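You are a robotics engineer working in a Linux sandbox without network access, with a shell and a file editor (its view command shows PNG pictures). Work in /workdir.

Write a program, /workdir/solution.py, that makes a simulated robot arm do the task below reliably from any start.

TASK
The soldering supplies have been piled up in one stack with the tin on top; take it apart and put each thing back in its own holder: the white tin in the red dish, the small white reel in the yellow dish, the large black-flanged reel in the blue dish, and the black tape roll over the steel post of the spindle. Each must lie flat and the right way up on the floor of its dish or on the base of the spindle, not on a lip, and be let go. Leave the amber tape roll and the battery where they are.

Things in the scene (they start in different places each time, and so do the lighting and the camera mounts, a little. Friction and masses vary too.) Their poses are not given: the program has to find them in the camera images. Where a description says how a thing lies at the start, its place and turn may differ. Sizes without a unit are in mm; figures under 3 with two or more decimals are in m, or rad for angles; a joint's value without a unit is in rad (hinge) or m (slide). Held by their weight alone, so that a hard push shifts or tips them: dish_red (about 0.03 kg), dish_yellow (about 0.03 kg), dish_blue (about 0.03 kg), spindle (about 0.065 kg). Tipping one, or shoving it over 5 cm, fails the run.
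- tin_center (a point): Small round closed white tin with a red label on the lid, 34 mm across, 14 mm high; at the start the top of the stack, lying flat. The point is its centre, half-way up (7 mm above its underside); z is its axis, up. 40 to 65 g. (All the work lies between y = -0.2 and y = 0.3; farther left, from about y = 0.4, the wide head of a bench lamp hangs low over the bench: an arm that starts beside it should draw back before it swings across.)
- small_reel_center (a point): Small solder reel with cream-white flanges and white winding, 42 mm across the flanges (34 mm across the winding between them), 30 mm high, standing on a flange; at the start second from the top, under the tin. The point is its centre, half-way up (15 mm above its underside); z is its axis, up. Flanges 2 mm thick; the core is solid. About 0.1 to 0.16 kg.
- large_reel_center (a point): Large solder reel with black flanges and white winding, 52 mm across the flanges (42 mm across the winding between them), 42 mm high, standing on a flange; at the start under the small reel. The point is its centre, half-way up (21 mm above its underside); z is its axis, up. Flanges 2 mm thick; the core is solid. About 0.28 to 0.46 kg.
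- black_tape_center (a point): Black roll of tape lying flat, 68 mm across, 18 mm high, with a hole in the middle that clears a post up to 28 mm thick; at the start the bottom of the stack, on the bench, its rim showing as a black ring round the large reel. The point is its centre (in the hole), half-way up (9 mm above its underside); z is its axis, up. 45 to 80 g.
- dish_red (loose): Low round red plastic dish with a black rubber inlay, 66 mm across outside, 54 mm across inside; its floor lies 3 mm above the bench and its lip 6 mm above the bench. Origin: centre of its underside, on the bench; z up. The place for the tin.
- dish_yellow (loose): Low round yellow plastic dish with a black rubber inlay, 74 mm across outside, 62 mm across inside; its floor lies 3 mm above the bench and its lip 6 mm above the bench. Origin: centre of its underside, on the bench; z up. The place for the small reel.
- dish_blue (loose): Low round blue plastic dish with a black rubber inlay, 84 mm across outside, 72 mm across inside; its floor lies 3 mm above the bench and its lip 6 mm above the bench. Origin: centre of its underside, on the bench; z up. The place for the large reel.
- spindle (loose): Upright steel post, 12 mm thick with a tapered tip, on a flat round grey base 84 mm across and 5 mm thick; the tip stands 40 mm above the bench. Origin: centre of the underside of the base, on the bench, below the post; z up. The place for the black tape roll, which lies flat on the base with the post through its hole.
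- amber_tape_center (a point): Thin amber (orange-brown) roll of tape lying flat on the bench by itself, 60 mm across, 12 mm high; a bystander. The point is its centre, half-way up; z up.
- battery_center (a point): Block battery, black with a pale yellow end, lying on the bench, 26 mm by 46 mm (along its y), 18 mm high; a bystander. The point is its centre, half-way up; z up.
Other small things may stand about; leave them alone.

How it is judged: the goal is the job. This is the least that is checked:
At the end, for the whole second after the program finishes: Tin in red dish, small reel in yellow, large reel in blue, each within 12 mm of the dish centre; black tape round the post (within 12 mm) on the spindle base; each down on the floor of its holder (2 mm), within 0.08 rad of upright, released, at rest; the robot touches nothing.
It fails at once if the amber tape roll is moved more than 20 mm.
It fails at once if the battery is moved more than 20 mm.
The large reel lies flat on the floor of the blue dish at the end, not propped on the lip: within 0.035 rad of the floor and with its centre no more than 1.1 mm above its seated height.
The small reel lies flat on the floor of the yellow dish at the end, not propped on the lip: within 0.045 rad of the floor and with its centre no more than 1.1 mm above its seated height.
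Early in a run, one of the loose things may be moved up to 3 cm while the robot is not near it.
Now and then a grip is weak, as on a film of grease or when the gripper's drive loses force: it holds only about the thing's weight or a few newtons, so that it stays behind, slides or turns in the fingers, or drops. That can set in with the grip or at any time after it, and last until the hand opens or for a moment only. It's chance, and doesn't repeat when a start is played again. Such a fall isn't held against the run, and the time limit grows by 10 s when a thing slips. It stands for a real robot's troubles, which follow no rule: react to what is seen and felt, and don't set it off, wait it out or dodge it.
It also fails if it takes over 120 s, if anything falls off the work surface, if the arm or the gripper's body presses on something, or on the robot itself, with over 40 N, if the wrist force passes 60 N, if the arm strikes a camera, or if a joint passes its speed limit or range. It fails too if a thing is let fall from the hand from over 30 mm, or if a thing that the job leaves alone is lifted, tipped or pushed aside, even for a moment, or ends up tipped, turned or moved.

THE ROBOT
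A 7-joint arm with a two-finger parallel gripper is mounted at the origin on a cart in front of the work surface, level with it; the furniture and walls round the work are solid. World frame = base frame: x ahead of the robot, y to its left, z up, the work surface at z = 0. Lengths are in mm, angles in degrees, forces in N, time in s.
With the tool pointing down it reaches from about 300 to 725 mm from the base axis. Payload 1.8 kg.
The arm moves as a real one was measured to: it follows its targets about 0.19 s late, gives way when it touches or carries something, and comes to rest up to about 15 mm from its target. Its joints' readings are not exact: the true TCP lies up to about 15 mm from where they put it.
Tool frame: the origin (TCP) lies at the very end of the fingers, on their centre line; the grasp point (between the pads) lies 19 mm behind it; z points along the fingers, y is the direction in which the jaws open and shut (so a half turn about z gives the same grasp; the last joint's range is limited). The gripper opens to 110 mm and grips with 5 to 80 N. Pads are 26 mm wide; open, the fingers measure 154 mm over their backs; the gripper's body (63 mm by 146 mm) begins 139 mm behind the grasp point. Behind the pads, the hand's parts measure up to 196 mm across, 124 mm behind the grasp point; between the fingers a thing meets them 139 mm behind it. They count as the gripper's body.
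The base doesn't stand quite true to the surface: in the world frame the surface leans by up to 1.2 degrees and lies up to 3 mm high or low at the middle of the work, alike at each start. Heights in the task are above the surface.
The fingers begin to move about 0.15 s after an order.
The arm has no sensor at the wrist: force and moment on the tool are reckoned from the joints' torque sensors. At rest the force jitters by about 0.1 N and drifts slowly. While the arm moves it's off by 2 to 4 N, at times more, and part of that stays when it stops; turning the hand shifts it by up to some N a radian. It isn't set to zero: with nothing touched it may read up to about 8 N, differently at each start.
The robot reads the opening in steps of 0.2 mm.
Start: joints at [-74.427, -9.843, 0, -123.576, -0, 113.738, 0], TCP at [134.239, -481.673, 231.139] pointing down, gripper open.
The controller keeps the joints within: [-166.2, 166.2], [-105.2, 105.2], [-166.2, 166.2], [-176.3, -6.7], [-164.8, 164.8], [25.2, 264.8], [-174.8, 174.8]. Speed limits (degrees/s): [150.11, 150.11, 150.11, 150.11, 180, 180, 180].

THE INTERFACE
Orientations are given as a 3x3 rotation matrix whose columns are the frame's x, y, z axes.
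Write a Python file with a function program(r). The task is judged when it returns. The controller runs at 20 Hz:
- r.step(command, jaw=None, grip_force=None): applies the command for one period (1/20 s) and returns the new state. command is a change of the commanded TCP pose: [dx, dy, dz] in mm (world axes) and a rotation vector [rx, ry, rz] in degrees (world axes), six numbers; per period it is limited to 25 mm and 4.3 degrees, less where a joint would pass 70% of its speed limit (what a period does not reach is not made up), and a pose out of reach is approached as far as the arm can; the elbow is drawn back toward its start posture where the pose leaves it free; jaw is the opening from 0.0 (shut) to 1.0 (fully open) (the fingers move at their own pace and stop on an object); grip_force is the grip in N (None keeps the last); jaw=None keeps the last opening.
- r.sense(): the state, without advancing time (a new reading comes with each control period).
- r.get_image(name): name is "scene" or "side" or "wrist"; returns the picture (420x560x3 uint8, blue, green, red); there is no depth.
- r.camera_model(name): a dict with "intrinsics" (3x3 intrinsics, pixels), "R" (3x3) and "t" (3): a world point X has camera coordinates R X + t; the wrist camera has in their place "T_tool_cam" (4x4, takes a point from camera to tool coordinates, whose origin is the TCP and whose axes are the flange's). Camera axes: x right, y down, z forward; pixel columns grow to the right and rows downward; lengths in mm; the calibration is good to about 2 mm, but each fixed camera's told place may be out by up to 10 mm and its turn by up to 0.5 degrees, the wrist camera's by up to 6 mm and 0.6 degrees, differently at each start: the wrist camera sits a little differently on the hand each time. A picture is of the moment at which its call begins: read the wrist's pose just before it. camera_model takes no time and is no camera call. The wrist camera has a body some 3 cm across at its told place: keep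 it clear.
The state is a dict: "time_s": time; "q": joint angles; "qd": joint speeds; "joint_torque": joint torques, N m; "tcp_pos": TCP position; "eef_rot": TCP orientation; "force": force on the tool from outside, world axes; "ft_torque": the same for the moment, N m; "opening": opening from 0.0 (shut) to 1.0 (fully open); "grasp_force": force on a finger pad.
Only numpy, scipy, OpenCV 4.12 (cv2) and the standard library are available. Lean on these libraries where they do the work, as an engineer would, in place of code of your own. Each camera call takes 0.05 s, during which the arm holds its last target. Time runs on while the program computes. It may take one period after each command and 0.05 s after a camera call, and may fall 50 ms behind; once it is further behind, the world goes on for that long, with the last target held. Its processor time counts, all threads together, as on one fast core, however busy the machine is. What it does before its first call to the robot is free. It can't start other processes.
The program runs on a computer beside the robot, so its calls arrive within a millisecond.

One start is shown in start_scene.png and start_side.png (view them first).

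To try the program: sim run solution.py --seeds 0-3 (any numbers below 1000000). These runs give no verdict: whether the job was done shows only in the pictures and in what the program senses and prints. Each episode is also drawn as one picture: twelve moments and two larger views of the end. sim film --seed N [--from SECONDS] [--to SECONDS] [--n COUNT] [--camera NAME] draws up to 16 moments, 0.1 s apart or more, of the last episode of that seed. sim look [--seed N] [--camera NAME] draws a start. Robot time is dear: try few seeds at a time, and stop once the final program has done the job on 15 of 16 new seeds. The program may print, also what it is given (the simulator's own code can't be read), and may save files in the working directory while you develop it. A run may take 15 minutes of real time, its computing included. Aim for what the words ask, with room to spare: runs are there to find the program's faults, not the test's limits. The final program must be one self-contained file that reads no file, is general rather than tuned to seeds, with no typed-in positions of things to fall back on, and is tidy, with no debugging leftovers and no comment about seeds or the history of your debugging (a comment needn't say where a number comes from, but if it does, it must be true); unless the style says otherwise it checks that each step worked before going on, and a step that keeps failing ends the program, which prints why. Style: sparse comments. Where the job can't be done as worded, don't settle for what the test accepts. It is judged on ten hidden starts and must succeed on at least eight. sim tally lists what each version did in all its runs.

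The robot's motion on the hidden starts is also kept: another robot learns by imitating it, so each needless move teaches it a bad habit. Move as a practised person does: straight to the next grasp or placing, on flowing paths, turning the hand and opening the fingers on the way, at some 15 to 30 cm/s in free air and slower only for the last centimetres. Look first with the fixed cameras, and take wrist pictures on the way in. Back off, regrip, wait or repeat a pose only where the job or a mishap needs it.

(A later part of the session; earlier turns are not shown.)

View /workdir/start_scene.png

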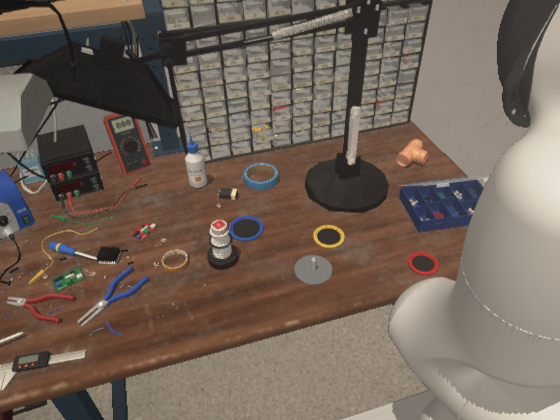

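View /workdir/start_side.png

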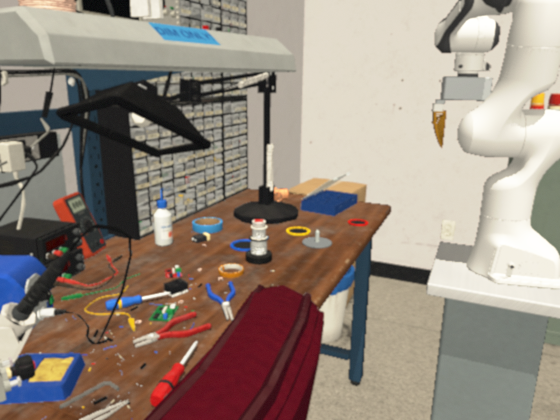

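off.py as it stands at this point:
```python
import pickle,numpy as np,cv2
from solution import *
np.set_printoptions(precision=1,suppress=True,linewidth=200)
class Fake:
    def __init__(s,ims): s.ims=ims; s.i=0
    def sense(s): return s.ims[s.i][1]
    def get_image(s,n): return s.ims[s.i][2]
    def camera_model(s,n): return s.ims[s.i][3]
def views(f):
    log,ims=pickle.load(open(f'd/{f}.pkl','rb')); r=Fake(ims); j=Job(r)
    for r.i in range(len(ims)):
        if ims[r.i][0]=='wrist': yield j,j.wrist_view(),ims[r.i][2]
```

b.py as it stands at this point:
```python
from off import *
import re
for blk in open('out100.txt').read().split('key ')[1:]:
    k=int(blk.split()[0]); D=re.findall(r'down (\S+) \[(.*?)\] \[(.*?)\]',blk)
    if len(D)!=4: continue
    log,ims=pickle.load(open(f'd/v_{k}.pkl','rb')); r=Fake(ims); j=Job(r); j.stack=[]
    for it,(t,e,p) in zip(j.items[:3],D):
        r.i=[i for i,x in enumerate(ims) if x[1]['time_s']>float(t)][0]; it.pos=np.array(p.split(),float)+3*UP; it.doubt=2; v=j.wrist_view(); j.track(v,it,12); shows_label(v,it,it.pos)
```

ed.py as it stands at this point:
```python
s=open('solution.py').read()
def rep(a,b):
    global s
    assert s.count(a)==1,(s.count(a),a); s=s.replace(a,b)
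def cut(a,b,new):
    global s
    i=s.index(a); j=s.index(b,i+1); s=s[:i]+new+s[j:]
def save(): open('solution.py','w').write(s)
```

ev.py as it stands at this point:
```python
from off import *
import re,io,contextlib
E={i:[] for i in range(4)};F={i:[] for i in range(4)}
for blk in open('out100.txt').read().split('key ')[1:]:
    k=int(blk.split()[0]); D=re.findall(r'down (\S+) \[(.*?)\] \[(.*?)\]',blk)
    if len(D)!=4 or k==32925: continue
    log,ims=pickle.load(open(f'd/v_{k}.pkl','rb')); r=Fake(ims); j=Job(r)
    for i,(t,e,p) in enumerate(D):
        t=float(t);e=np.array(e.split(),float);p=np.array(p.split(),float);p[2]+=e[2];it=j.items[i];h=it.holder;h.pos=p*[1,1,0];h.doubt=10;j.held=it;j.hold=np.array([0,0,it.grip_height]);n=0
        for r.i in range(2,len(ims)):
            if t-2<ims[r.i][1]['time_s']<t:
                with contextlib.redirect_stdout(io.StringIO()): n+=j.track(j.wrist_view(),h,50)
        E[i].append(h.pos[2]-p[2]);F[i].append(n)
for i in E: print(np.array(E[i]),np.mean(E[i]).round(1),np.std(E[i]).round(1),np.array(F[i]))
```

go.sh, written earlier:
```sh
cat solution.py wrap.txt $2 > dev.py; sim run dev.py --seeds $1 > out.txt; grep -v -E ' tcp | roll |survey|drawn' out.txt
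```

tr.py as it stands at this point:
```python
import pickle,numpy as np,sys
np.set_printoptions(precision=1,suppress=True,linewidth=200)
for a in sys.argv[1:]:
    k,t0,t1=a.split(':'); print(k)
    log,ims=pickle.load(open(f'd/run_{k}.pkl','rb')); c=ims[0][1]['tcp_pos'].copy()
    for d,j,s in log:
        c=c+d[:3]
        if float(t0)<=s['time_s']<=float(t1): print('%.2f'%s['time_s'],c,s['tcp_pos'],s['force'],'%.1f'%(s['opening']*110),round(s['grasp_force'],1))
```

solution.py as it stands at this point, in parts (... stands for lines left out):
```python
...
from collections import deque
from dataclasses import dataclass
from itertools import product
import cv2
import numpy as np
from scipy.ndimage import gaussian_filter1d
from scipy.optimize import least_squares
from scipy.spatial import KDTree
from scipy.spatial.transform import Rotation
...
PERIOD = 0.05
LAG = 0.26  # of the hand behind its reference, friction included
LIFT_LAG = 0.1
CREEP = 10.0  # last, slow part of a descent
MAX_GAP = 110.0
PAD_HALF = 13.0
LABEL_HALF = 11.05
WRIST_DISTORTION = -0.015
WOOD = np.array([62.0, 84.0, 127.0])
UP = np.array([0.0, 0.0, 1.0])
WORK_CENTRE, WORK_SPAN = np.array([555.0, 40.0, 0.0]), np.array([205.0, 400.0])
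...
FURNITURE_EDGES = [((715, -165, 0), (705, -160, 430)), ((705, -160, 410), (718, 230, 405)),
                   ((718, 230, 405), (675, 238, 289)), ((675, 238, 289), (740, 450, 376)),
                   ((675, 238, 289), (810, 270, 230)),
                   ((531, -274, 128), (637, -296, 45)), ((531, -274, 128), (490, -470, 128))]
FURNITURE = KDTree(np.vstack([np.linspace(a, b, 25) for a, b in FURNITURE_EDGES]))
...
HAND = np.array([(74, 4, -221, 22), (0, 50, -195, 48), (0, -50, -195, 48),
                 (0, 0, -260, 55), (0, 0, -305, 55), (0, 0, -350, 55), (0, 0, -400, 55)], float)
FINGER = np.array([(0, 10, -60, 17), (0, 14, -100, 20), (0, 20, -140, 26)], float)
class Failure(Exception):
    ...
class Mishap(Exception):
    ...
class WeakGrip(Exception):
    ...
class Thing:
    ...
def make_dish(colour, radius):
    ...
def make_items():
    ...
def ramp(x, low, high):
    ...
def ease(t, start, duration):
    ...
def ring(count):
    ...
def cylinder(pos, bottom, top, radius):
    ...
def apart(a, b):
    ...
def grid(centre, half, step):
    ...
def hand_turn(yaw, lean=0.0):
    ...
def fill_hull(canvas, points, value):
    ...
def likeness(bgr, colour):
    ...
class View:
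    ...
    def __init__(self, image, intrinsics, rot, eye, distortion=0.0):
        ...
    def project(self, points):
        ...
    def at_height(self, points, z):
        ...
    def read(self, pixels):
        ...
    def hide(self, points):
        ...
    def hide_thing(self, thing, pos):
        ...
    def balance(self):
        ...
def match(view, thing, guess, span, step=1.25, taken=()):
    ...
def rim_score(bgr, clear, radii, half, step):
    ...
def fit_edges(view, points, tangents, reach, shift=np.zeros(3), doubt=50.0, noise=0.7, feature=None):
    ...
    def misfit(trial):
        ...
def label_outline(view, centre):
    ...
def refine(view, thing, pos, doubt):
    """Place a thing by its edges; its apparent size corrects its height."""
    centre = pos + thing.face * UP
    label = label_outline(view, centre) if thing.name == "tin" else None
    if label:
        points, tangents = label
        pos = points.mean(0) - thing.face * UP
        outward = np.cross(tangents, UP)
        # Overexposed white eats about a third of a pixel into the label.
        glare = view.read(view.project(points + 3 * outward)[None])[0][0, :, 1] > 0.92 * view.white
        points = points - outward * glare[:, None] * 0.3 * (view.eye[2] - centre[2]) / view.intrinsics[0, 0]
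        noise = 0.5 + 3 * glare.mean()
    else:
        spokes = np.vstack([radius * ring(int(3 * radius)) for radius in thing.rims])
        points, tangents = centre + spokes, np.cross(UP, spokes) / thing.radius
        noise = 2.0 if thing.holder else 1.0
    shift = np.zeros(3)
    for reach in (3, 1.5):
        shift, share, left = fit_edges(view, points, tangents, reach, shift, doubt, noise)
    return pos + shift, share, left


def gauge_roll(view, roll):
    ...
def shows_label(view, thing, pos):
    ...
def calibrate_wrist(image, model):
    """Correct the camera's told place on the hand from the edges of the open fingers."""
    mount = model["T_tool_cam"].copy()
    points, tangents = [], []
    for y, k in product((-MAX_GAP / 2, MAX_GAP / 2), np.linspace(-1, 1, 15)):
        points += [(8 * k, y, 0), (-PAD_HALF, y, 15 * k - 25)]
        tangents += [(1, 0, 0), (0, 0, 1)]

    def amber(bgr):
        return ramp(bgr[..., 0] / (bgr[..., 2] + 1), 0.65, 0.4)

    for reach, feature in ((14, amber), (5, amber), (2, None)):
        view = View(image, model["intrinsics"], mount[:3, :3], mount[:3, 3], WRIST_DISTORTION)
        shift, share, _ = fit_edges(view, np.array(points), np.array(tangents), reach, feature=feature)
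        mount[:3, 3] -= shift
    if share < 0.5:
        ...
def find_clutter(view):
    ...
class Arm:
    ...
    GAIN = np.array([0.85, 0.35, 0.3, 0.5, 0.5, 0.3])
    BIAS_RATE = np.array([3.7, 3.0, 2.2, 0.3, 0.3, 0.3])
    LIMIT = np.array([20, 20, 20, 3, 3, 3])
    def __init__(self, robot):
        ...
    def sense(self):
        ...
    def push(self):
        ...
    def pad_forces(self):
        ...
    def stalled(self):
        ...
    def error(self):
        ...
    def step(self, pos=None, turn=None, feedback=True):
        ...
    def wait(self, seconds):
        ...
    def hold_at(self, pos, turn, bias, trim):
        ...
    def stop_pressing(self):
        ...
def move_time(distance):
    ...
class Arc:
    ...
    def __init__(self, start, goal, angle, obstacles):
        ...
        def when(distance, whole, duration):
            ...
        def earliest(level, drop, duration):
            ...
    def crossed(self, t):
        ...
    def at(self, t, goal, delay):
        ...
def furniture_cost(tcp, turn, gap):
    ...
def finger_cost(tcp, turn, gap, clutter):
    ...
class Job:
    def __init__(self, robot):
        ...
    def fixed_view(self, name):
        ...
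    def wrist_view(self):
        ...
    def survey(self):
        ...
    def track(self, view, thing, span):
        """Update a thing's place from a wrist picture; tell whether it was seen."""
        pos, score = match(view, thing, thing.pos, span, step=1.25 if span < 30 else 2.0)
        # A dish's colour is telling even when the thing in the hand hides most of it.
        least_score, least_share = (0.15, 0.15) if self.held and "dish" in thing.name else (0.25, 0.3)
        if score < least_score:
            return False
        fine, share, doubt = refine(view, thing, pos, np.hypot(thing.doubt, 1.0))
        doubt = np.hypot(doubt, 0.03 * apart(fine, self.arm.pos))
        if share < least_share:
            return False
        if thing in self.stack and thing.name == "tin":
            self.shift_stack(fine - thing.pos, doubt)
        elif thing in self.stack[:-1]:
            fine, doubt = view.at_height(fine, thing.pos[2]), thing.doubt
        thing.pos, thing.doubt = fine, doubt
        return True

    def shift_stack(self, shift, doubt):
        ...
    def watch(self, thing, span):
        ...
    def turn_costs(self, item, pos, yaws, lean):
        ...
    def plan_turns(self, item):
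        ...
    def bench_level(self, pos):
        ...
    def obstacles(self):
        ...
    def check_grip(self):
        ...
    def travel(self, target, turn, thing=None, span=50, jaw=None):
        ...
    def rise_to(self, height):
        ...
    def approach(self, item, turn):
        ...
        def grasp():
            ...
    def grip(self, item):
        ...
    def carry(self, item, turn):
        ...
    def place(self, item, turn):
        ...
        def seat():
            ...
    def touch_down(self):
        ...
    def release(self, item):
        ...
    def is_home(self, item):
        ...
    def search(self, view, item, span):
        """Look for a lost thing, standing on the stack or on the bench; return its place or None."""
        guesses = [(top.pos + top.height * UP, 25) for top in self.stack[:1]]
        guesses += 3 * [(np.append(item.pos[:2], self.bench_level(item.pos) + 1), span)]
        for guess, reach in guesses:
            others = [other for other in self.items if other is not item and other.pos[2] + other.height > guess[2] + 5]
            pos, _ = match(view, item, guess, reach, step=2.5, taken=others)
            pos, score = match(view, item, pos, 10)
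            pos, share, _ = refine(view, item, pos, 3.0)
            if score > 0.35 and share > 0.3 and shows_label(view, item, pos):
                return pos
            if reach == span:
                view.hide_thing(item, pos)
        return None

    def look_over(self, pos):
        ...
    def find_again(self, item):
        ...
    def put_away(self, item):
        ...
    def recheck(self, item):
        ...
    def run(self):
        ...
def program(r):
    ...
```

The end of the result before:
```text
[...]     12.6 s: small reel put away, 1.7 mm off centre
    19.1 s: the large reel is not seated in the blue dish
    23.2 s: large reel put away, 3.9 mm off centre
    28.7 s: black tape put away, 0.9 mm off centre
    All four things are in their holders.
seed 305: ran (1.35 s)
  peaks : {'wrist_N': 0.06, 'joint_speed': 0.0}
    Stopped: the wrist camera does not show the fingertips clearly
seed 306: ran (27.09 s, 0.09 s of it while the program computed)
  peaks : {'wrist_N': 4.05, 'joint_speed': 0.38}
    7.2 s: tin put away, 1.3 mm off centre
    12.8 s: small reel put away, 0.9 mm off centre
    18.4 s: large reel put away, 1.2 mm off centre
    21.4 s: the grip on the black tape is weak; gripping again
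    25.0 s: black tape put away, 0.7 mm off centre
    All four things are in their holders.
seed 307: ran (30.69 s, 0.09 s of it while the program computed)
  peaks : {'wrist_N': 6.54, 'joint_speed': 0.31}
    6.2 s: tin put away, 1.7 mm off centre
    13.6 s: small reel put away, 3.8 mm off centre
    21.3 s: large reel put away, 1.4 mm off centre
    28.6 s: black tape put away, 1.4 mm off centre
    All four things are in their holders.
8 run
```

```bash
cd /workdir; cp $(sim film --seed 304 --from 15 --to 19.5 --n 16 --camera wrist | awk '{print $NF}') m2.png; sh go.sh 305 exp3.txt | tail -4; cat > b.py <<'E'
from off import *
import re,glob
k=re.findall(r'key (\d+)',open('out.txt').read())[0]
ims=pickle.load(open(f'd/run_{k}.pkl','rb'))[1]; cv2.imwrite('m.png',cv2.resize(ims[0][2],None,fx=2,fy=2))
print(ims[0][2][255,185],ims[0][2][255,220])
E
python3 b.py
```

View /workdir/m.png

View /workdir/m2.png

```text
        raise Failure("the wrist camera does not show the fingertips clearly")
    program.Failure: the wrist camera does not show the fingertips clearly
    key 12703
1 run
[60 80 95] [153 161 162]
```

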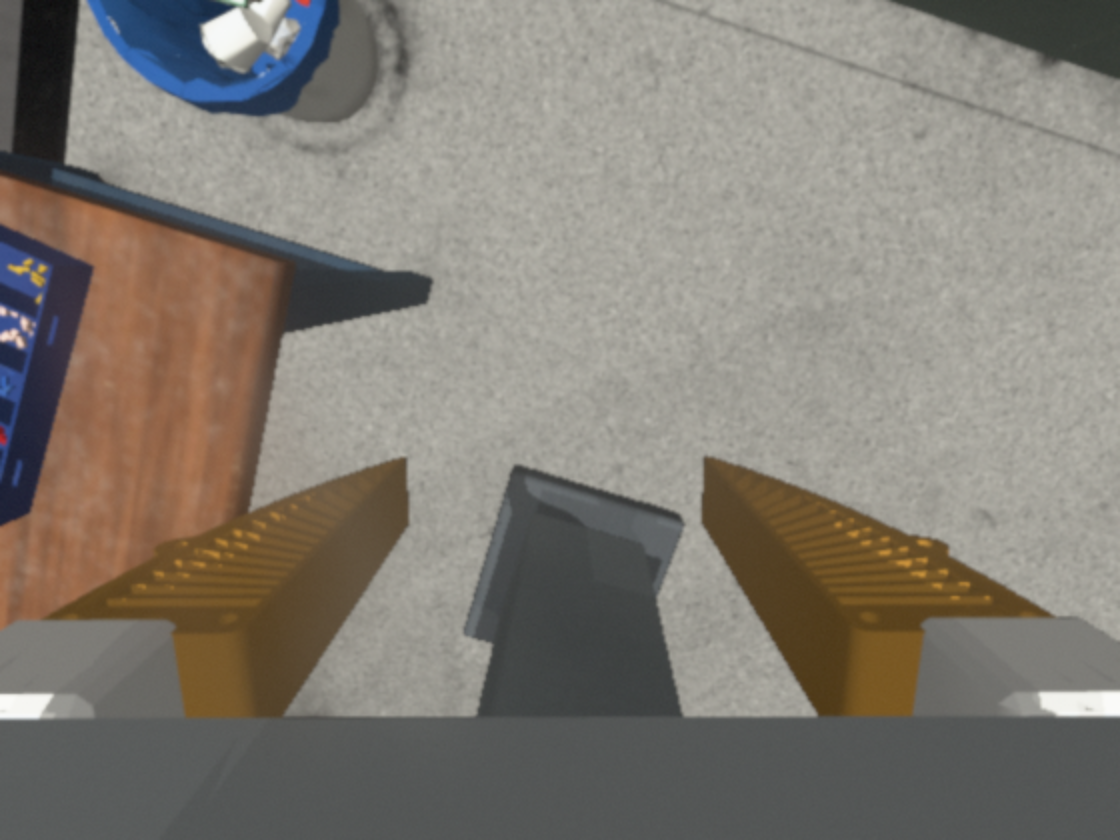

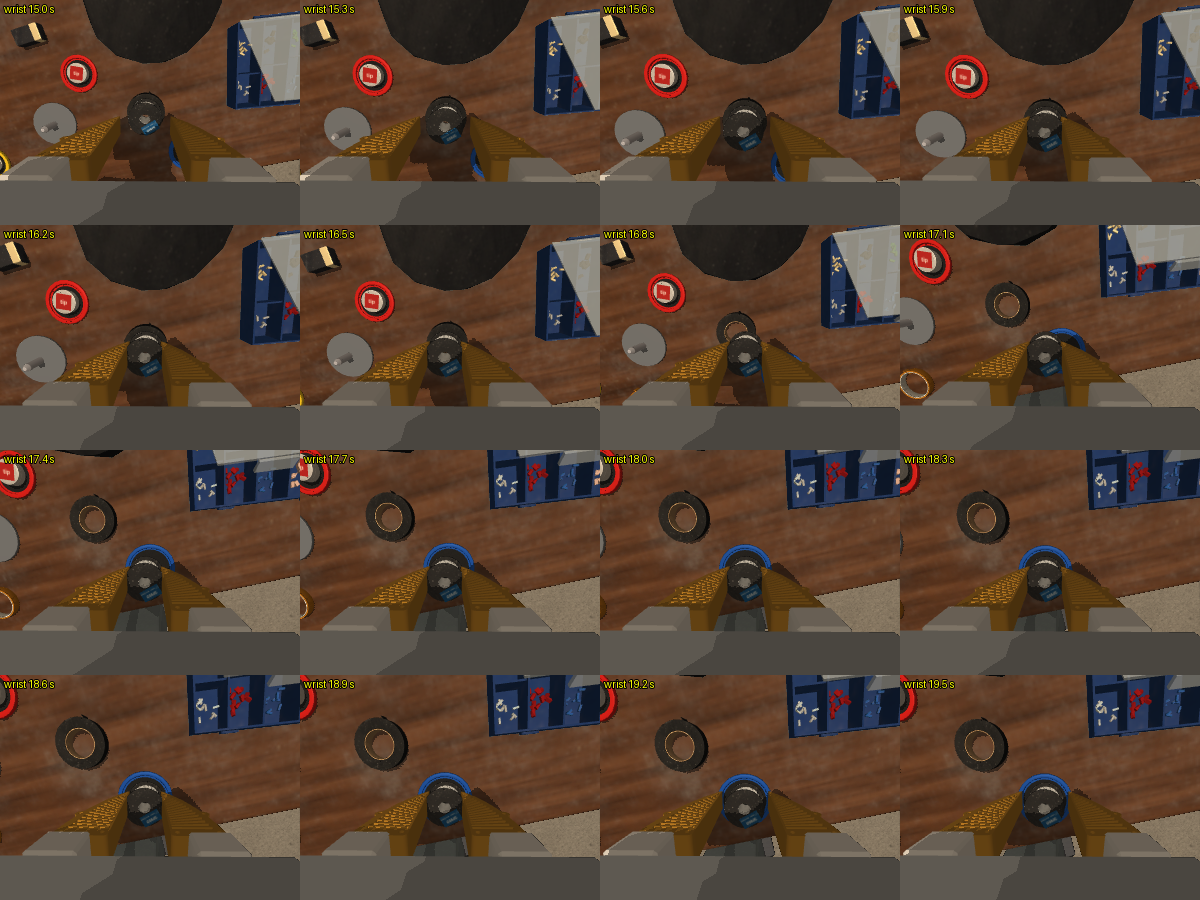

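```bash
cd /workdir; python3 - <<'E'
from ed import *
rep('''    def amber(bgr):
        return ramp(bgr[..., 0] / (bgr[..., 2] + 1), 0.65, 0.4)
''','''    backdrop = np.median(image[:image.shape[0] // 2:4, ::4], axis=(0, 1)) + 1

    def amber(bgr):
        blue, _, red = np.moveaxis((bgr + 1) / backdrop, -1, 0)
        return ramp(blue, 0.85, 0.55) * ramp(blue / red, 0.95, 0.78)
''')
save()
E
cat > b.py <<'E'
from off import *
import glob
o=[]
for f in glob.glob('d/run_*.pkl'):
    _,_,im,m=pickle.load(open(f,'rb'))[1][0]
    try: o.append(np.linalg.norm(calibrate_wrist(im,m)[:3,3]-m['T_tool_cam'][:3,3]))
    except Failure: print('fail',f)
print(len(o),np.array(o))
E
python3 b.py; cat solution_dev.txt wrap.txt > dev.py; sim run dev.py --seeds 304 > out.txt; grep -E 'key|blue|large|down|home|grip|s: ' out.txt | cut -c1-125
```

```text
52 [5.  5.3 4.  5.5 2.9 3.2 4.6 5.2 2.7 2.2 5.3 7.1 3.1 4.3 2.2 2.4 1.7 1.8 3.6 3.  5.5 3.2 3.7 5.4 2.9 3.3 1.9 4.6 3.4 2.6 4.2 5.3 2.1 2.9 4.9 6.  3.  5.3 3.9 3.2 5.7 2.8 3.8 3.7 4.2 6.5 7.2 5.4 5.5
 4.8 2.4 3.7]
    key 11208
    survey blue dish [ 438.8 -191.2    0. ] 0.73
      2.43 tcp [ 465.9 -179.4  151.3] blue dish [ 428.8 -191.2    0. ] 0.71 [ 432.  -192.1   11.8] 0.81 2.0
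    grip 3.98 [-1.1 -0.4 -5.2] [ 530.9 -125.6  100.5] 30.9 15
    down 6.18 [-0.6 -1.   4.5] [627.2 -22.4   3.9] 6.1
    home tin [-0.4 -1.2  3.2]
    6.4 s: tin put away, 1.3 mm off centre
      6.93 tcp [632.7 -26.3  30.9] blue dish [ 482.  -216.1   11.8] 0.02
      7.53 tcp [575.6 -92.4 120.9] blue dish [ 450.  -236.1   11.8] 0.04
      8.33 tcp [ 528.7 -125.3   99.6] blue dish [ 432.  -188.1   11.8] 0.12
    grip 8.98 [ 0.7 -0.4 -4.2] [ 532.6 -124.2   70.5] 35.6 18
    down 12.13 [0.7 0.6 2.5] [500.7 223.1   2.6] 1.6
    home small reel [0.4 0.1 3.1]
    12.4 s: small reel put away, 0.4 mm off centre
    plan large reel [  1.9 -15.  -15.    0. ]
      13.88 tcp [518.3  31.   88.5] large reel [ 530.9 -123.1   28.5] 0.62 [ 531.  -122.5   29. ] 0.41 4.9
      13.88 tcp [518.3  31.   88.5] blue dish [ 430.  -188.1   11.8] 0.73 [ 429.8 -188.    12.8] 0.46 7.4
      14.18 tcp [518.4 -47.   89.9] large reel [ 530.9 -122.8   28.5] 0.53 [ 531.9 -123.2   28.6] 0.68 2.7
      14.18 tcp [518.4 -47.   89.9] blue dish [ 429.8 -186.    12.8] 0.41 [ 435.5 -182.8   21.2] 0.56 5.4
      14.48 tcp [ 524.6 -101.5   94.2] large reel [ 531.9 -123.3   28.5] 0.42 [ 532.8 -123.7   28.4] 0.43 1.8
      14.48 tcp [ 524.6 -101.5   94.2] blue dish [ 441.5 -180.8   21.2] 0.11
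      14.78 tcp [ 528.9 -123.    86.1] large reel [ 532.8 -123.7   28.5] 0.43 [ 533.3 -124.1   28.6] 0.46 1.7
      14.78 tcp [ 528.9 -123.    86.1] blue dish [ 455.5 -188.8   21.2] 0.07
      15.08 tcp [ 532.7 -122.9   60.6] large reel [ 533.3 -122.9   28.5] 0.49 [ 533.1 -123.1   28. ] 0.68 1.4
      15.08 tcp [ 532.7 -122.9   60.6] blue dish [ 461.5 -192.8   21.2] 0.06
    grip 15.68 [ -1.2   0.2 -13.3] [ 533.2 -123.2   28.5] 44.2 28
      16.13 tcp [ 535.6 -122.8   47.3] blue dish [ 445.5 -192.8   21.2] 0.04
      16.33 tcp [ 533.7 -122.2   65.6] blue dish [ 459.5 -176.8   21.2] 0.04
      16.53 tcp [ 524.8 -131.9   77. ] blue dish [ 449.5 -184.8   21.2] 0.05
      16.73 tcp [ 488.8 -149.8   69.8] blue dish [ 433.5 -188.8   21.2] 0.17 [ 436.2 -187.3   21.2] 0.19 5.7
      17.03 tcp [ 445.1 -177.7   58.6] blue dish [ 434.2 -187.3   21.2] 0.27 [ 434.8 -189.    20.5] 0.29 5.0
      17.33 tcp [ 434.  -182.6   48.9] blue dish [ 432.8 -189.    20.5] 0.35 [ 433.6 -189.2   16.6] 0.4 3.2
    down 18.43 [ 0.6  0.1 -4.7] [ 433.6 -189.2   16.6] 4.8
      18.73 tcp [ 437.6 -190.4   28.2] large reel [ 436.7 -190.4   19.6] 0.52 [ 436.7 -189.8   18.9] 0.36 1.5
      18.73 tcp [ 437.6 -190.4   28.2] blue dish [ 433.6 -188.    16.6] 0.32 [ 433.6 -188.    16.6] 0.0 3.4
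    home large reel [ 3.1 -0.6  2.3]
    18.7 s: large reel put away, 3.1 mm off centre
    grip 21.48 [ 0.1 -0.3 -5.7] [ 534.5 -124.7   11.8] 63.9 20
    down 24.03 [1.6 0.3 3.7] [551.4  56.2   5.5] 1.6
    home black tape [ 0.5 -0.8  4.8]
    24.3 s: black tape put away, 1.0 mm off centre
```

```bash
cd /workdir; python3 - <<'E'
from ed import *
rep('''        if share < least_share:
''','''        if share < least_share * (0.6 if thing.holder and score > 0.4 else 1):
''')
rep("2.0 if thing.holder else 1.0","2.0 if thing.holder else 1.3")
rep("score > 0.35 and share > 0.3 and","score > 0.35 and share > 0.25 and")
save()
E
python3 ev.py; sim run solution.py --seeds 305,400-407 | tee f1.txt | grep -v -E 'printed|drawn' | sed 's/(forces.*limit)//'
```

```text
[ 1.9 -0.3  0.3  4.6 -1.7  2.  -1.5 -2.9 -2.  -4. ] -0.4 2.5 [3 5 6 3 4 5 4 4 4 5]
[-1.1  1.2 -2.9 -5.5  0.9  2.2  0.2 -3.4 -1.9 -2. ] -1.2 2.3 [4 4 5 4 3 5 5 6 6 5]
[-4.6  1.2  4.  -0.6  3.5  0.4 -1.1 -4.1  2.6  0.1] 0.1 2.8 [6 4 4 3 3 5 2 5 5 4]
[-4.2  3.3  4.  -2.3 -0.5  1.7 -1.  -1.7 -1.6  1.9] -0.0 2.5 [6 4 4 2 3 4 4 5 4 4]
seed 305: ran (27.64 s, 0.09 s of it while the program computed)
  peaks : {'wrist_N': 4.99, 'joint_speed': 0.3}
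    7.7 s: tin put away, 0.8 mm off centre
    13.4 s: small reel put away, 1.3 mm off centre
    19.1 s: large reel put away, 0.8 mm off centre
    25.5 s: black tape put away, 1.3 mm off centre
    All four things are in their holders.
seed 400: ran (26.47 s, 0.07 s of it while the program computed)
  peaks : {'wrist_N': 4.72, 'joint_speed': 0.23}
    7.0 s: tin put away, 2.4 mm off centre
    12.2 s: small reel put away, 0.7 mm off centre
    18.1 s: large reel put away, 1.7 mm off centre
    24.4 s: black tape put away, 3.9 mm off centre
    All four things are in their holders.
seed 401: ran (28.65 s, 0.1 s of it while the program computed)
  peaks : {'wrist_N': 7.22, 'joint_speed': 0.26}
    7.3 s: tin put away, 1.5 mm off centre
    14.1 s: small reel put away, 0.5 mm off centre
    20.2 s: large reel put away, 2.7 mm off centre
    26.6 s: black tape put away, 0.9 mm off centre
    All four things are in their holders.
seed 402: ran (29.84 s, 0.09 s of it while the program computed)
  peaks : {'wrist_N': 5.39, 'joint_speed': 0.63}
    7.5 s: tin put away, 2.5 mm off centre
    13.2 s: small reel put away, 3.0 mm off centre
    19.9 s: large reel put away, 2.2 mm off centre
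    27.7 s: black tape put away, 2.2 mm off centre
    All four things are in their holders.
seed 403: ran (31.87 s, 0.07 s of it while the program computed)
  peaks : {'wrist_N': 7.09, 'joint_speed': 0.27}
    9.8 s: tin put away, 1.8 mm off centre
    17.4 s: small reel put away, 2.1 mm off centre
    23.7 s: large reel put away, 0.6 mm off centre
    29.8 s: black tape put away, 2.4 mm off centre
    All four things are in their holders.
seed 404: ran (26.94 s, 0.09 s of it while the program computed)
  peaks : {'wrist_N': 5.04, 'joint_speed': 0.3}
    7.4 s: tin put away, 5.8 mm off centre
    13.2 s: small reel put away, 1.2 mm off centre
    18.6 s: large reel put away, 0.8 mm off centre
    24.8 s: black tape put away, 1.9 mm off centre
    All four things are in their holders.
seed 405: ran (25.93 s, 0.08 s of it while the program computed)
  peaks : {'wrist_N': 4.44, 'joint_speed': 0.29}
    6.8 s: tin put away, 0.2 mm off centre
    11.9 s: small reel put away, 2.2 mm off centre
    18.0 s: large reel put away, 0.9 mm off centre
    23.8 s: black tape put away, 3.1 mm off centre
    All four things are in their holders.
seed 406: ran (28.2 s, 0.1 s of it while the program computed)
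  peaks : {'wrist_N': 5.9, 'joint_speed': 0.39}
    4.5 s: the grip on the tin is weak; gripping again
    8.2 s: tin put away, 3.6 mm off centre
    13.9 s: small reel put away, 3.1 mm off centre
    20.4 s: large reel put away, 1.9 mm off centre
    26.1 s: black tape put away, 1.0 mm off centre
    All four things are in their holders.
seed 407: ran (25.95 s, 0.1 s of it while the program computed)
  peaks : {'wrist_N': 4.62, 'joint_speed': 0.43}
    6.5 s: tin put away, 0.8 mm off centre
    12.1 s: small reel put away, 0.4 mm off centre
    18.1 s: large reel put away, 0.5 mm off centre
    23.9 s: black tape put away, 1.0 mm off centre
    All four things are in their holders.
9 run
```

```bash
cd /workdir; sim run solution.py --seeds 408-415 | tee f2.txt | grep -v -E 'printed|drawn' | sed 's/(forces.*limit)//'; grep -h drawn f1.txt f2.txt
```

```text
seed 408: ran (29.25 s, 0.1 s of it while the program computed)
  peaks : {'wrist_N': 5.11, 'joint_speed': 0.27}
    6.4 s: tin put away, 0.7 mm off centre
    11.3 s: small reel put away, 2.6 mm off centre
    14.2 s: the grip on the large reel is weak; gripping again
    15.0 s: the grip on the large reel is weak; gripping again
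    19.9 s: large reel put away, 1.7 mm off centre
    27.1 s: black tape put away, 1.5 mm off centre
    All four things are in their holders.
seed 409: ran (28.7 s, 0.1 s of it while the program computed)
  peaks : {'wrist_N': 5.62, 'joint_speed': 0.3}
    8.7 s: tin put away, 1.1 mm off centre
    15.2 s: small reel put away, 0.8 mm off centre
    20.5 s: large reel put away, 1.0 mm off centre
    26.6 s: black tape put away, 2.6 mm off centre
    All four things are in their holders.
seed 410: ran (27.74 s, 0.09 s of it while the program computed)
  peaks : {'wrist_N': 6.04, 'joint_speed': 0.35}
    7.9 s: tin put away, 3.1 mm off centre
    13.7 s: small reel put away, 0.8 mm off centre
    19.2 s: large reel put away, 1.1 mm off centre
    25.6 s: black tape put away, 2.2 mm off centre
    All four things are in their holders.
seed 411: ran (28.63 s, 0.08 s of it while the program computed)
  peaks : {'wrist_N': 7.27, 'joint_speed': 0.4}
    6.8 s: tin put away, 1.3 mm off centre
    13.6 s: small reel put away, 1.4 mm off centre
    20.2 s: large reel put away, 1.1 mm off centre
    26.5 s: black tape put away, 1.7 mm off centre
    All four things are in their holders.
seed 412: ran (27.8 s, 0.1 s of it while the program computed)
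  peaks : {'wrist_N': 5.21, 'joint_speed': 0.32}
    6.8 s: tin put away, 1.8 mm off centre
    12.7 s: small reel put away, 1.2 mm off centre
    19.2 s: large reel put away, 1.3 mm off centre
    25.7 s: black tape put away, 1.2 mm off centre
    All four things are in their holders.
seed 413: ran (30.58 s, 0.08 s of it while the program computed)
  peaks : {'wrist_N': 5.08, 'joint_speed': 0.4}
    9.1 s: tin put away, 1.6 mm off centre
    15.9 s: small reel put away, 2.4 mm off centre
    22.2 s: large reel put away, 1.0 mm off centre
    28.5 s: black tape put away, 1.2 mm off centre
    All four things are in their holders.
seed 414: ran (30.61 s, 0.11 s of it while the program computed)
  peaks : {'wrist_N': 4.27, 'joint_speed': 0.22}
    3.3 s: the grip on the tin is weak; gripping again
    7.4 s: tin put away, 3.7 mm off centre
    14.3 s: small reel put away, 0.5 mm off centre
    21.9 s: large reel put away, 2.5 mm off centre
    28.5 s: black tape put away, 1.9 mm off centre
    All four things are in their holders.
seed 415: ran (31.85 s, 0.1 s of it while the program computed)
  peaks : {'wrist_N': 4.15, 'joint_speed': 0.39}
    8.2 s: tin put away, 1.4 mm off centre
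    14.3 s: small reel put away, 1.7 mm off centre
    20.8 s: large reel put away, 3.3 mm off centre
    29.8 s: black tape put away, 1.6 mm off centre
    All four things are in their holders.
8 run
seed 305 drawn, picture: /workdir/pics/film_99_305.png
seed 400 drawn, picture: /workdir/pics/film_99_400.png
seed 401 drawn, picture: /workdir/pics/film_99_401.png
seed 402 drawn, picture: /workdir/pics/film_99_402.png
seed 403 drawn, picture: /workdir/pics/film_99_403.png
seed 404 drawn, picture: /workdir/pics/film_99_404.png
seed 405 drawn, picture: /workdir/pics/film_99_405.png
seed 406 drawn, picture: /workdir/pics/film_99_406.png
seed 407 drawn, picture: /workdir/pics/film_99_407.png
seed 408 drawn, picture: /workdir/pics/film_107_408.png
seed 409 drawn, picture: /workdir/pics/film_107_409.png
seed 410 drawn, picture: /workdir/pics/film_107_410.png
seed 411 drawn, picture: /workdir/pics/film_107_411.png
seed 412 drawn, picture: /workdir/pics/film_107_412.png
seed 413 drawn, picture: /workdir/pics/film_107_413.png
seed 414 drawn, picture: /workdir/pics/film_107_414.png
seed 415 drawn, picture: /workdir/pics/film_107_415.png
```

```bash
cd /workdir; python3 - <<'E'
import cv2,numpy as np,glob
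for n,rg in (('m.png',range(400,408)),('m2.png',range(408,416))):
    T=[]
    for s in rg:
        f=cv2.imread(glob.glob(f'pics/film_*_{s}.png')[0]); f=(255*(f/255)**.75).astype('u1')
        t=np.hstack([f[700:1060,110:490],cv2.resize(f[860:1020,760:1030],(608,360),interpolation=cv2.INTER_CUBIC)]); cv2.putText(t,str(s),(4,20),0,.7,(0,255,0),2); T.append(t)
    cv2.imwrite(n,np.vstack([np.hstack(T[i:i+2]) for i in range(0,8,2)]))
E
sim tally | tail -8; grep -n -i -E 'seed|DEV|open\(|pickle' solution.py; wc -l solution.py
```

View /workdir/m.png

View /workdir/m2.png

```text
version 12, dev.py: 24 runs, on seeds 200-223; peak wrist force 0 N, highest fall 0 mm, largest shift of a thing to be left alone 0 mm
version 13, dev.py: 6 runs, on seeds 100,108,111,202-203,208; peak wrist force 6 N, highest fall 0 mm, largest shift of a thing to be left alone 0 mm
version 14, dev.py: 1 runs, on seeds 203; peak wrist force 5 N, highest fall 1 mm, largest shift of a thing to be left alone 0 mm
version 15, dev.py: 3 runs, on seeds 12-14; peak wrist force 11 N, highest fall 77 mm, largest shift of a thing to be left alone 0 mm
version 16, solution.py: 8 runs, on seeds 300-307; peak wrist force 7 N, highest fall 0 mm, largest shift of a thing to be left alone 0 mm
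version 17, dev.py: 1 runs, on seeds 305; peak wrist force 0 N, highest fall 0 mm, largest shift of a thing to be left alone 0 mm
version 18, dev.py: 1 runs, on seeds 304; peak wrist force 5 N, highest fall 0 mm, largest shift of a thing to be left alone 0 mm
version 19, solution.py as it stands: 17 runs, on seeds 305,400-415; peak wrist force 7 N, highest fall 0 mm, largest shift of a thing to be left alone 0 mm
848 solution.py
```

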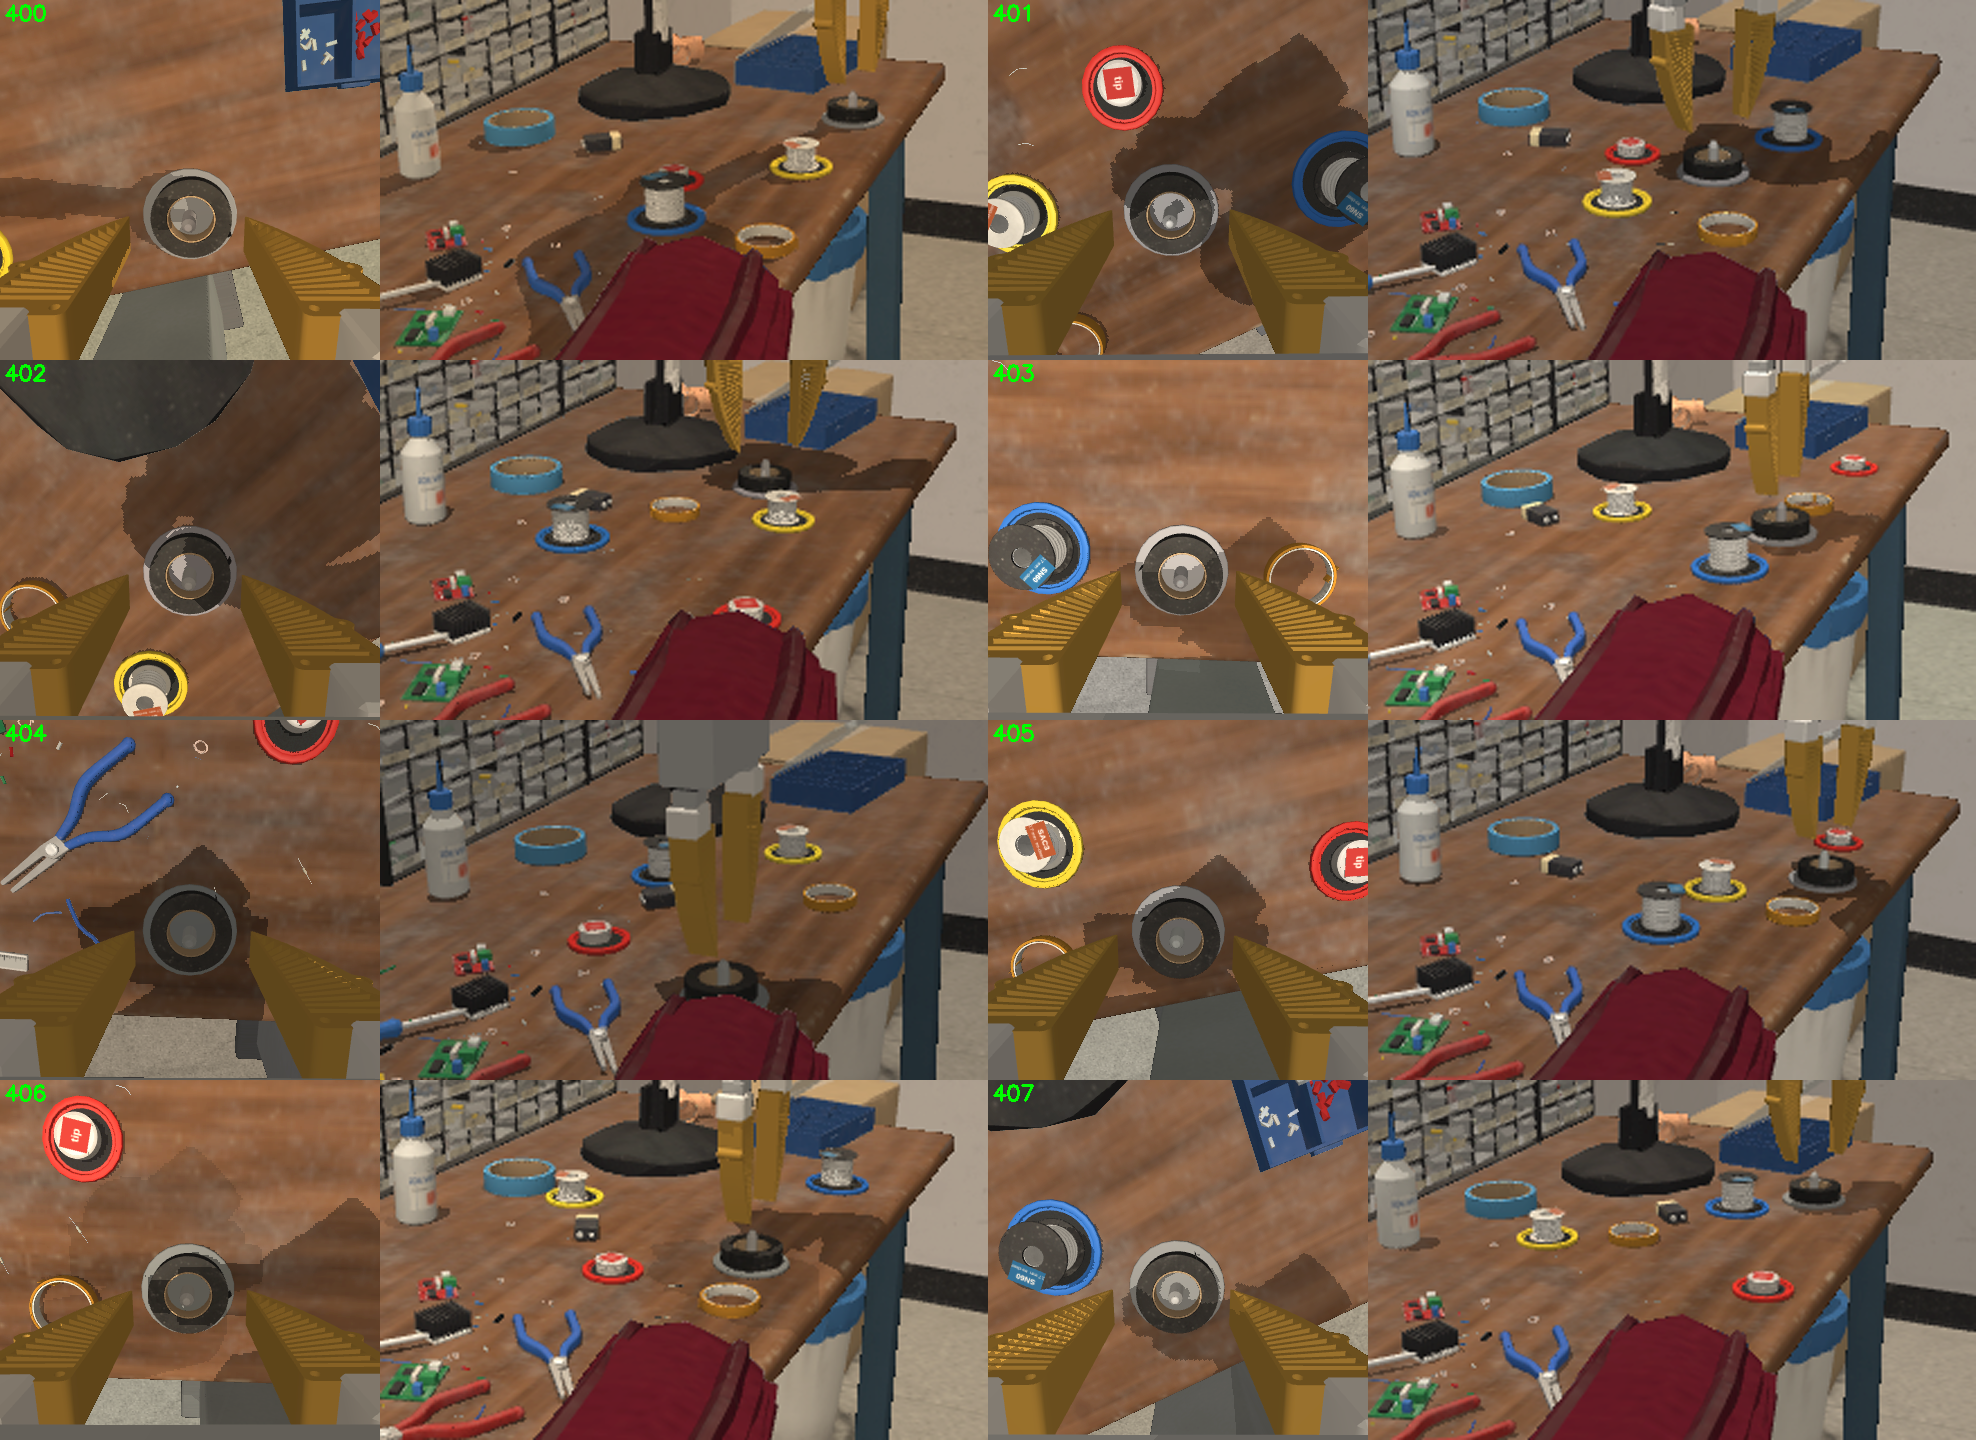

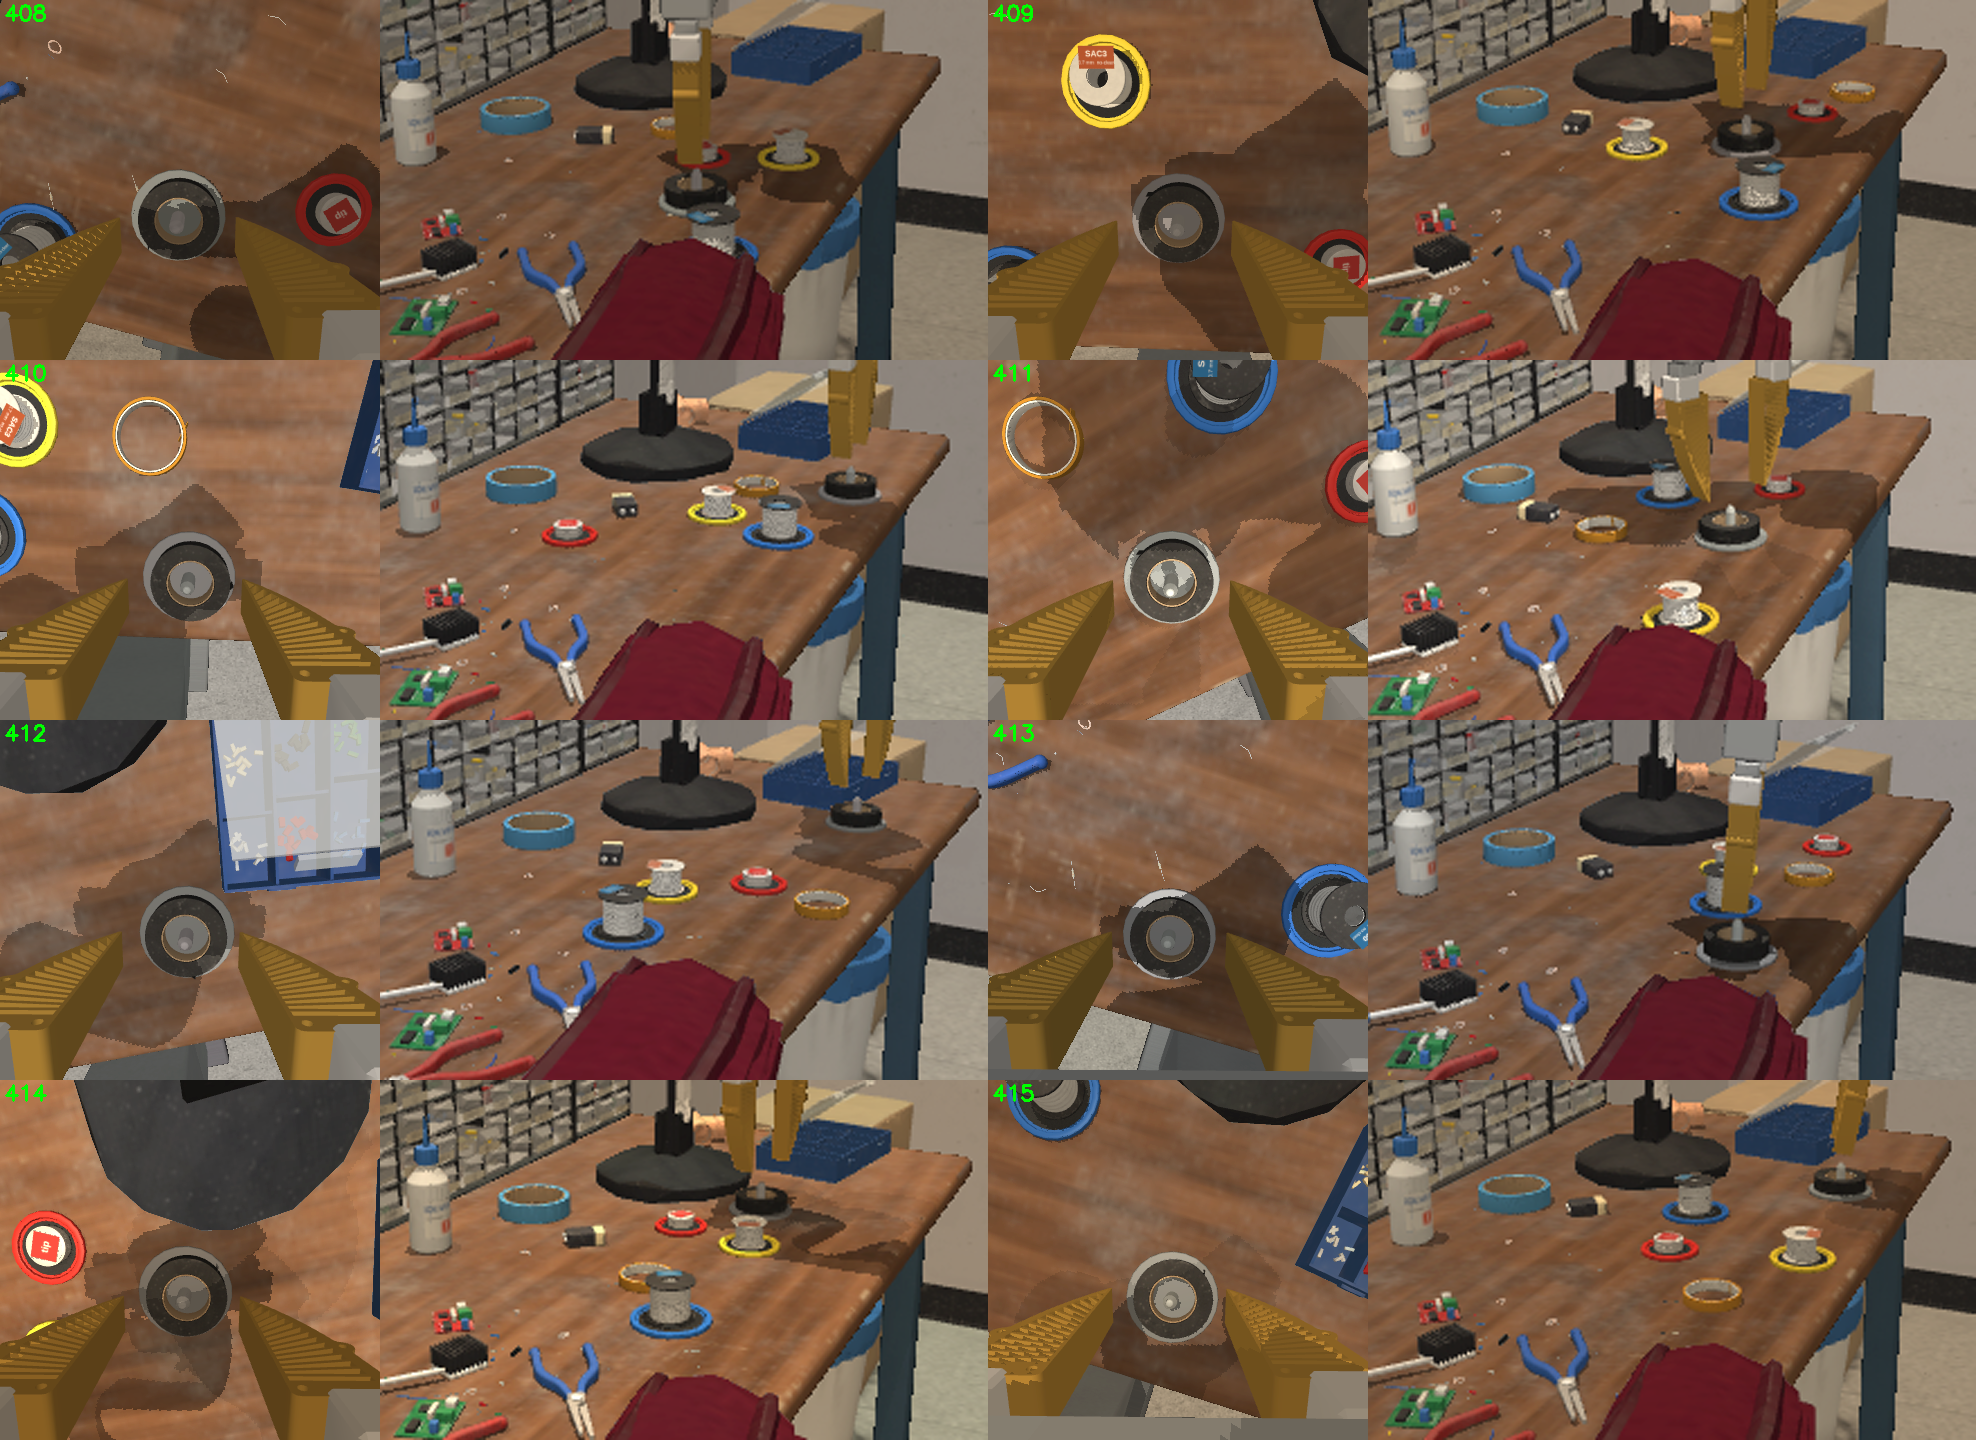

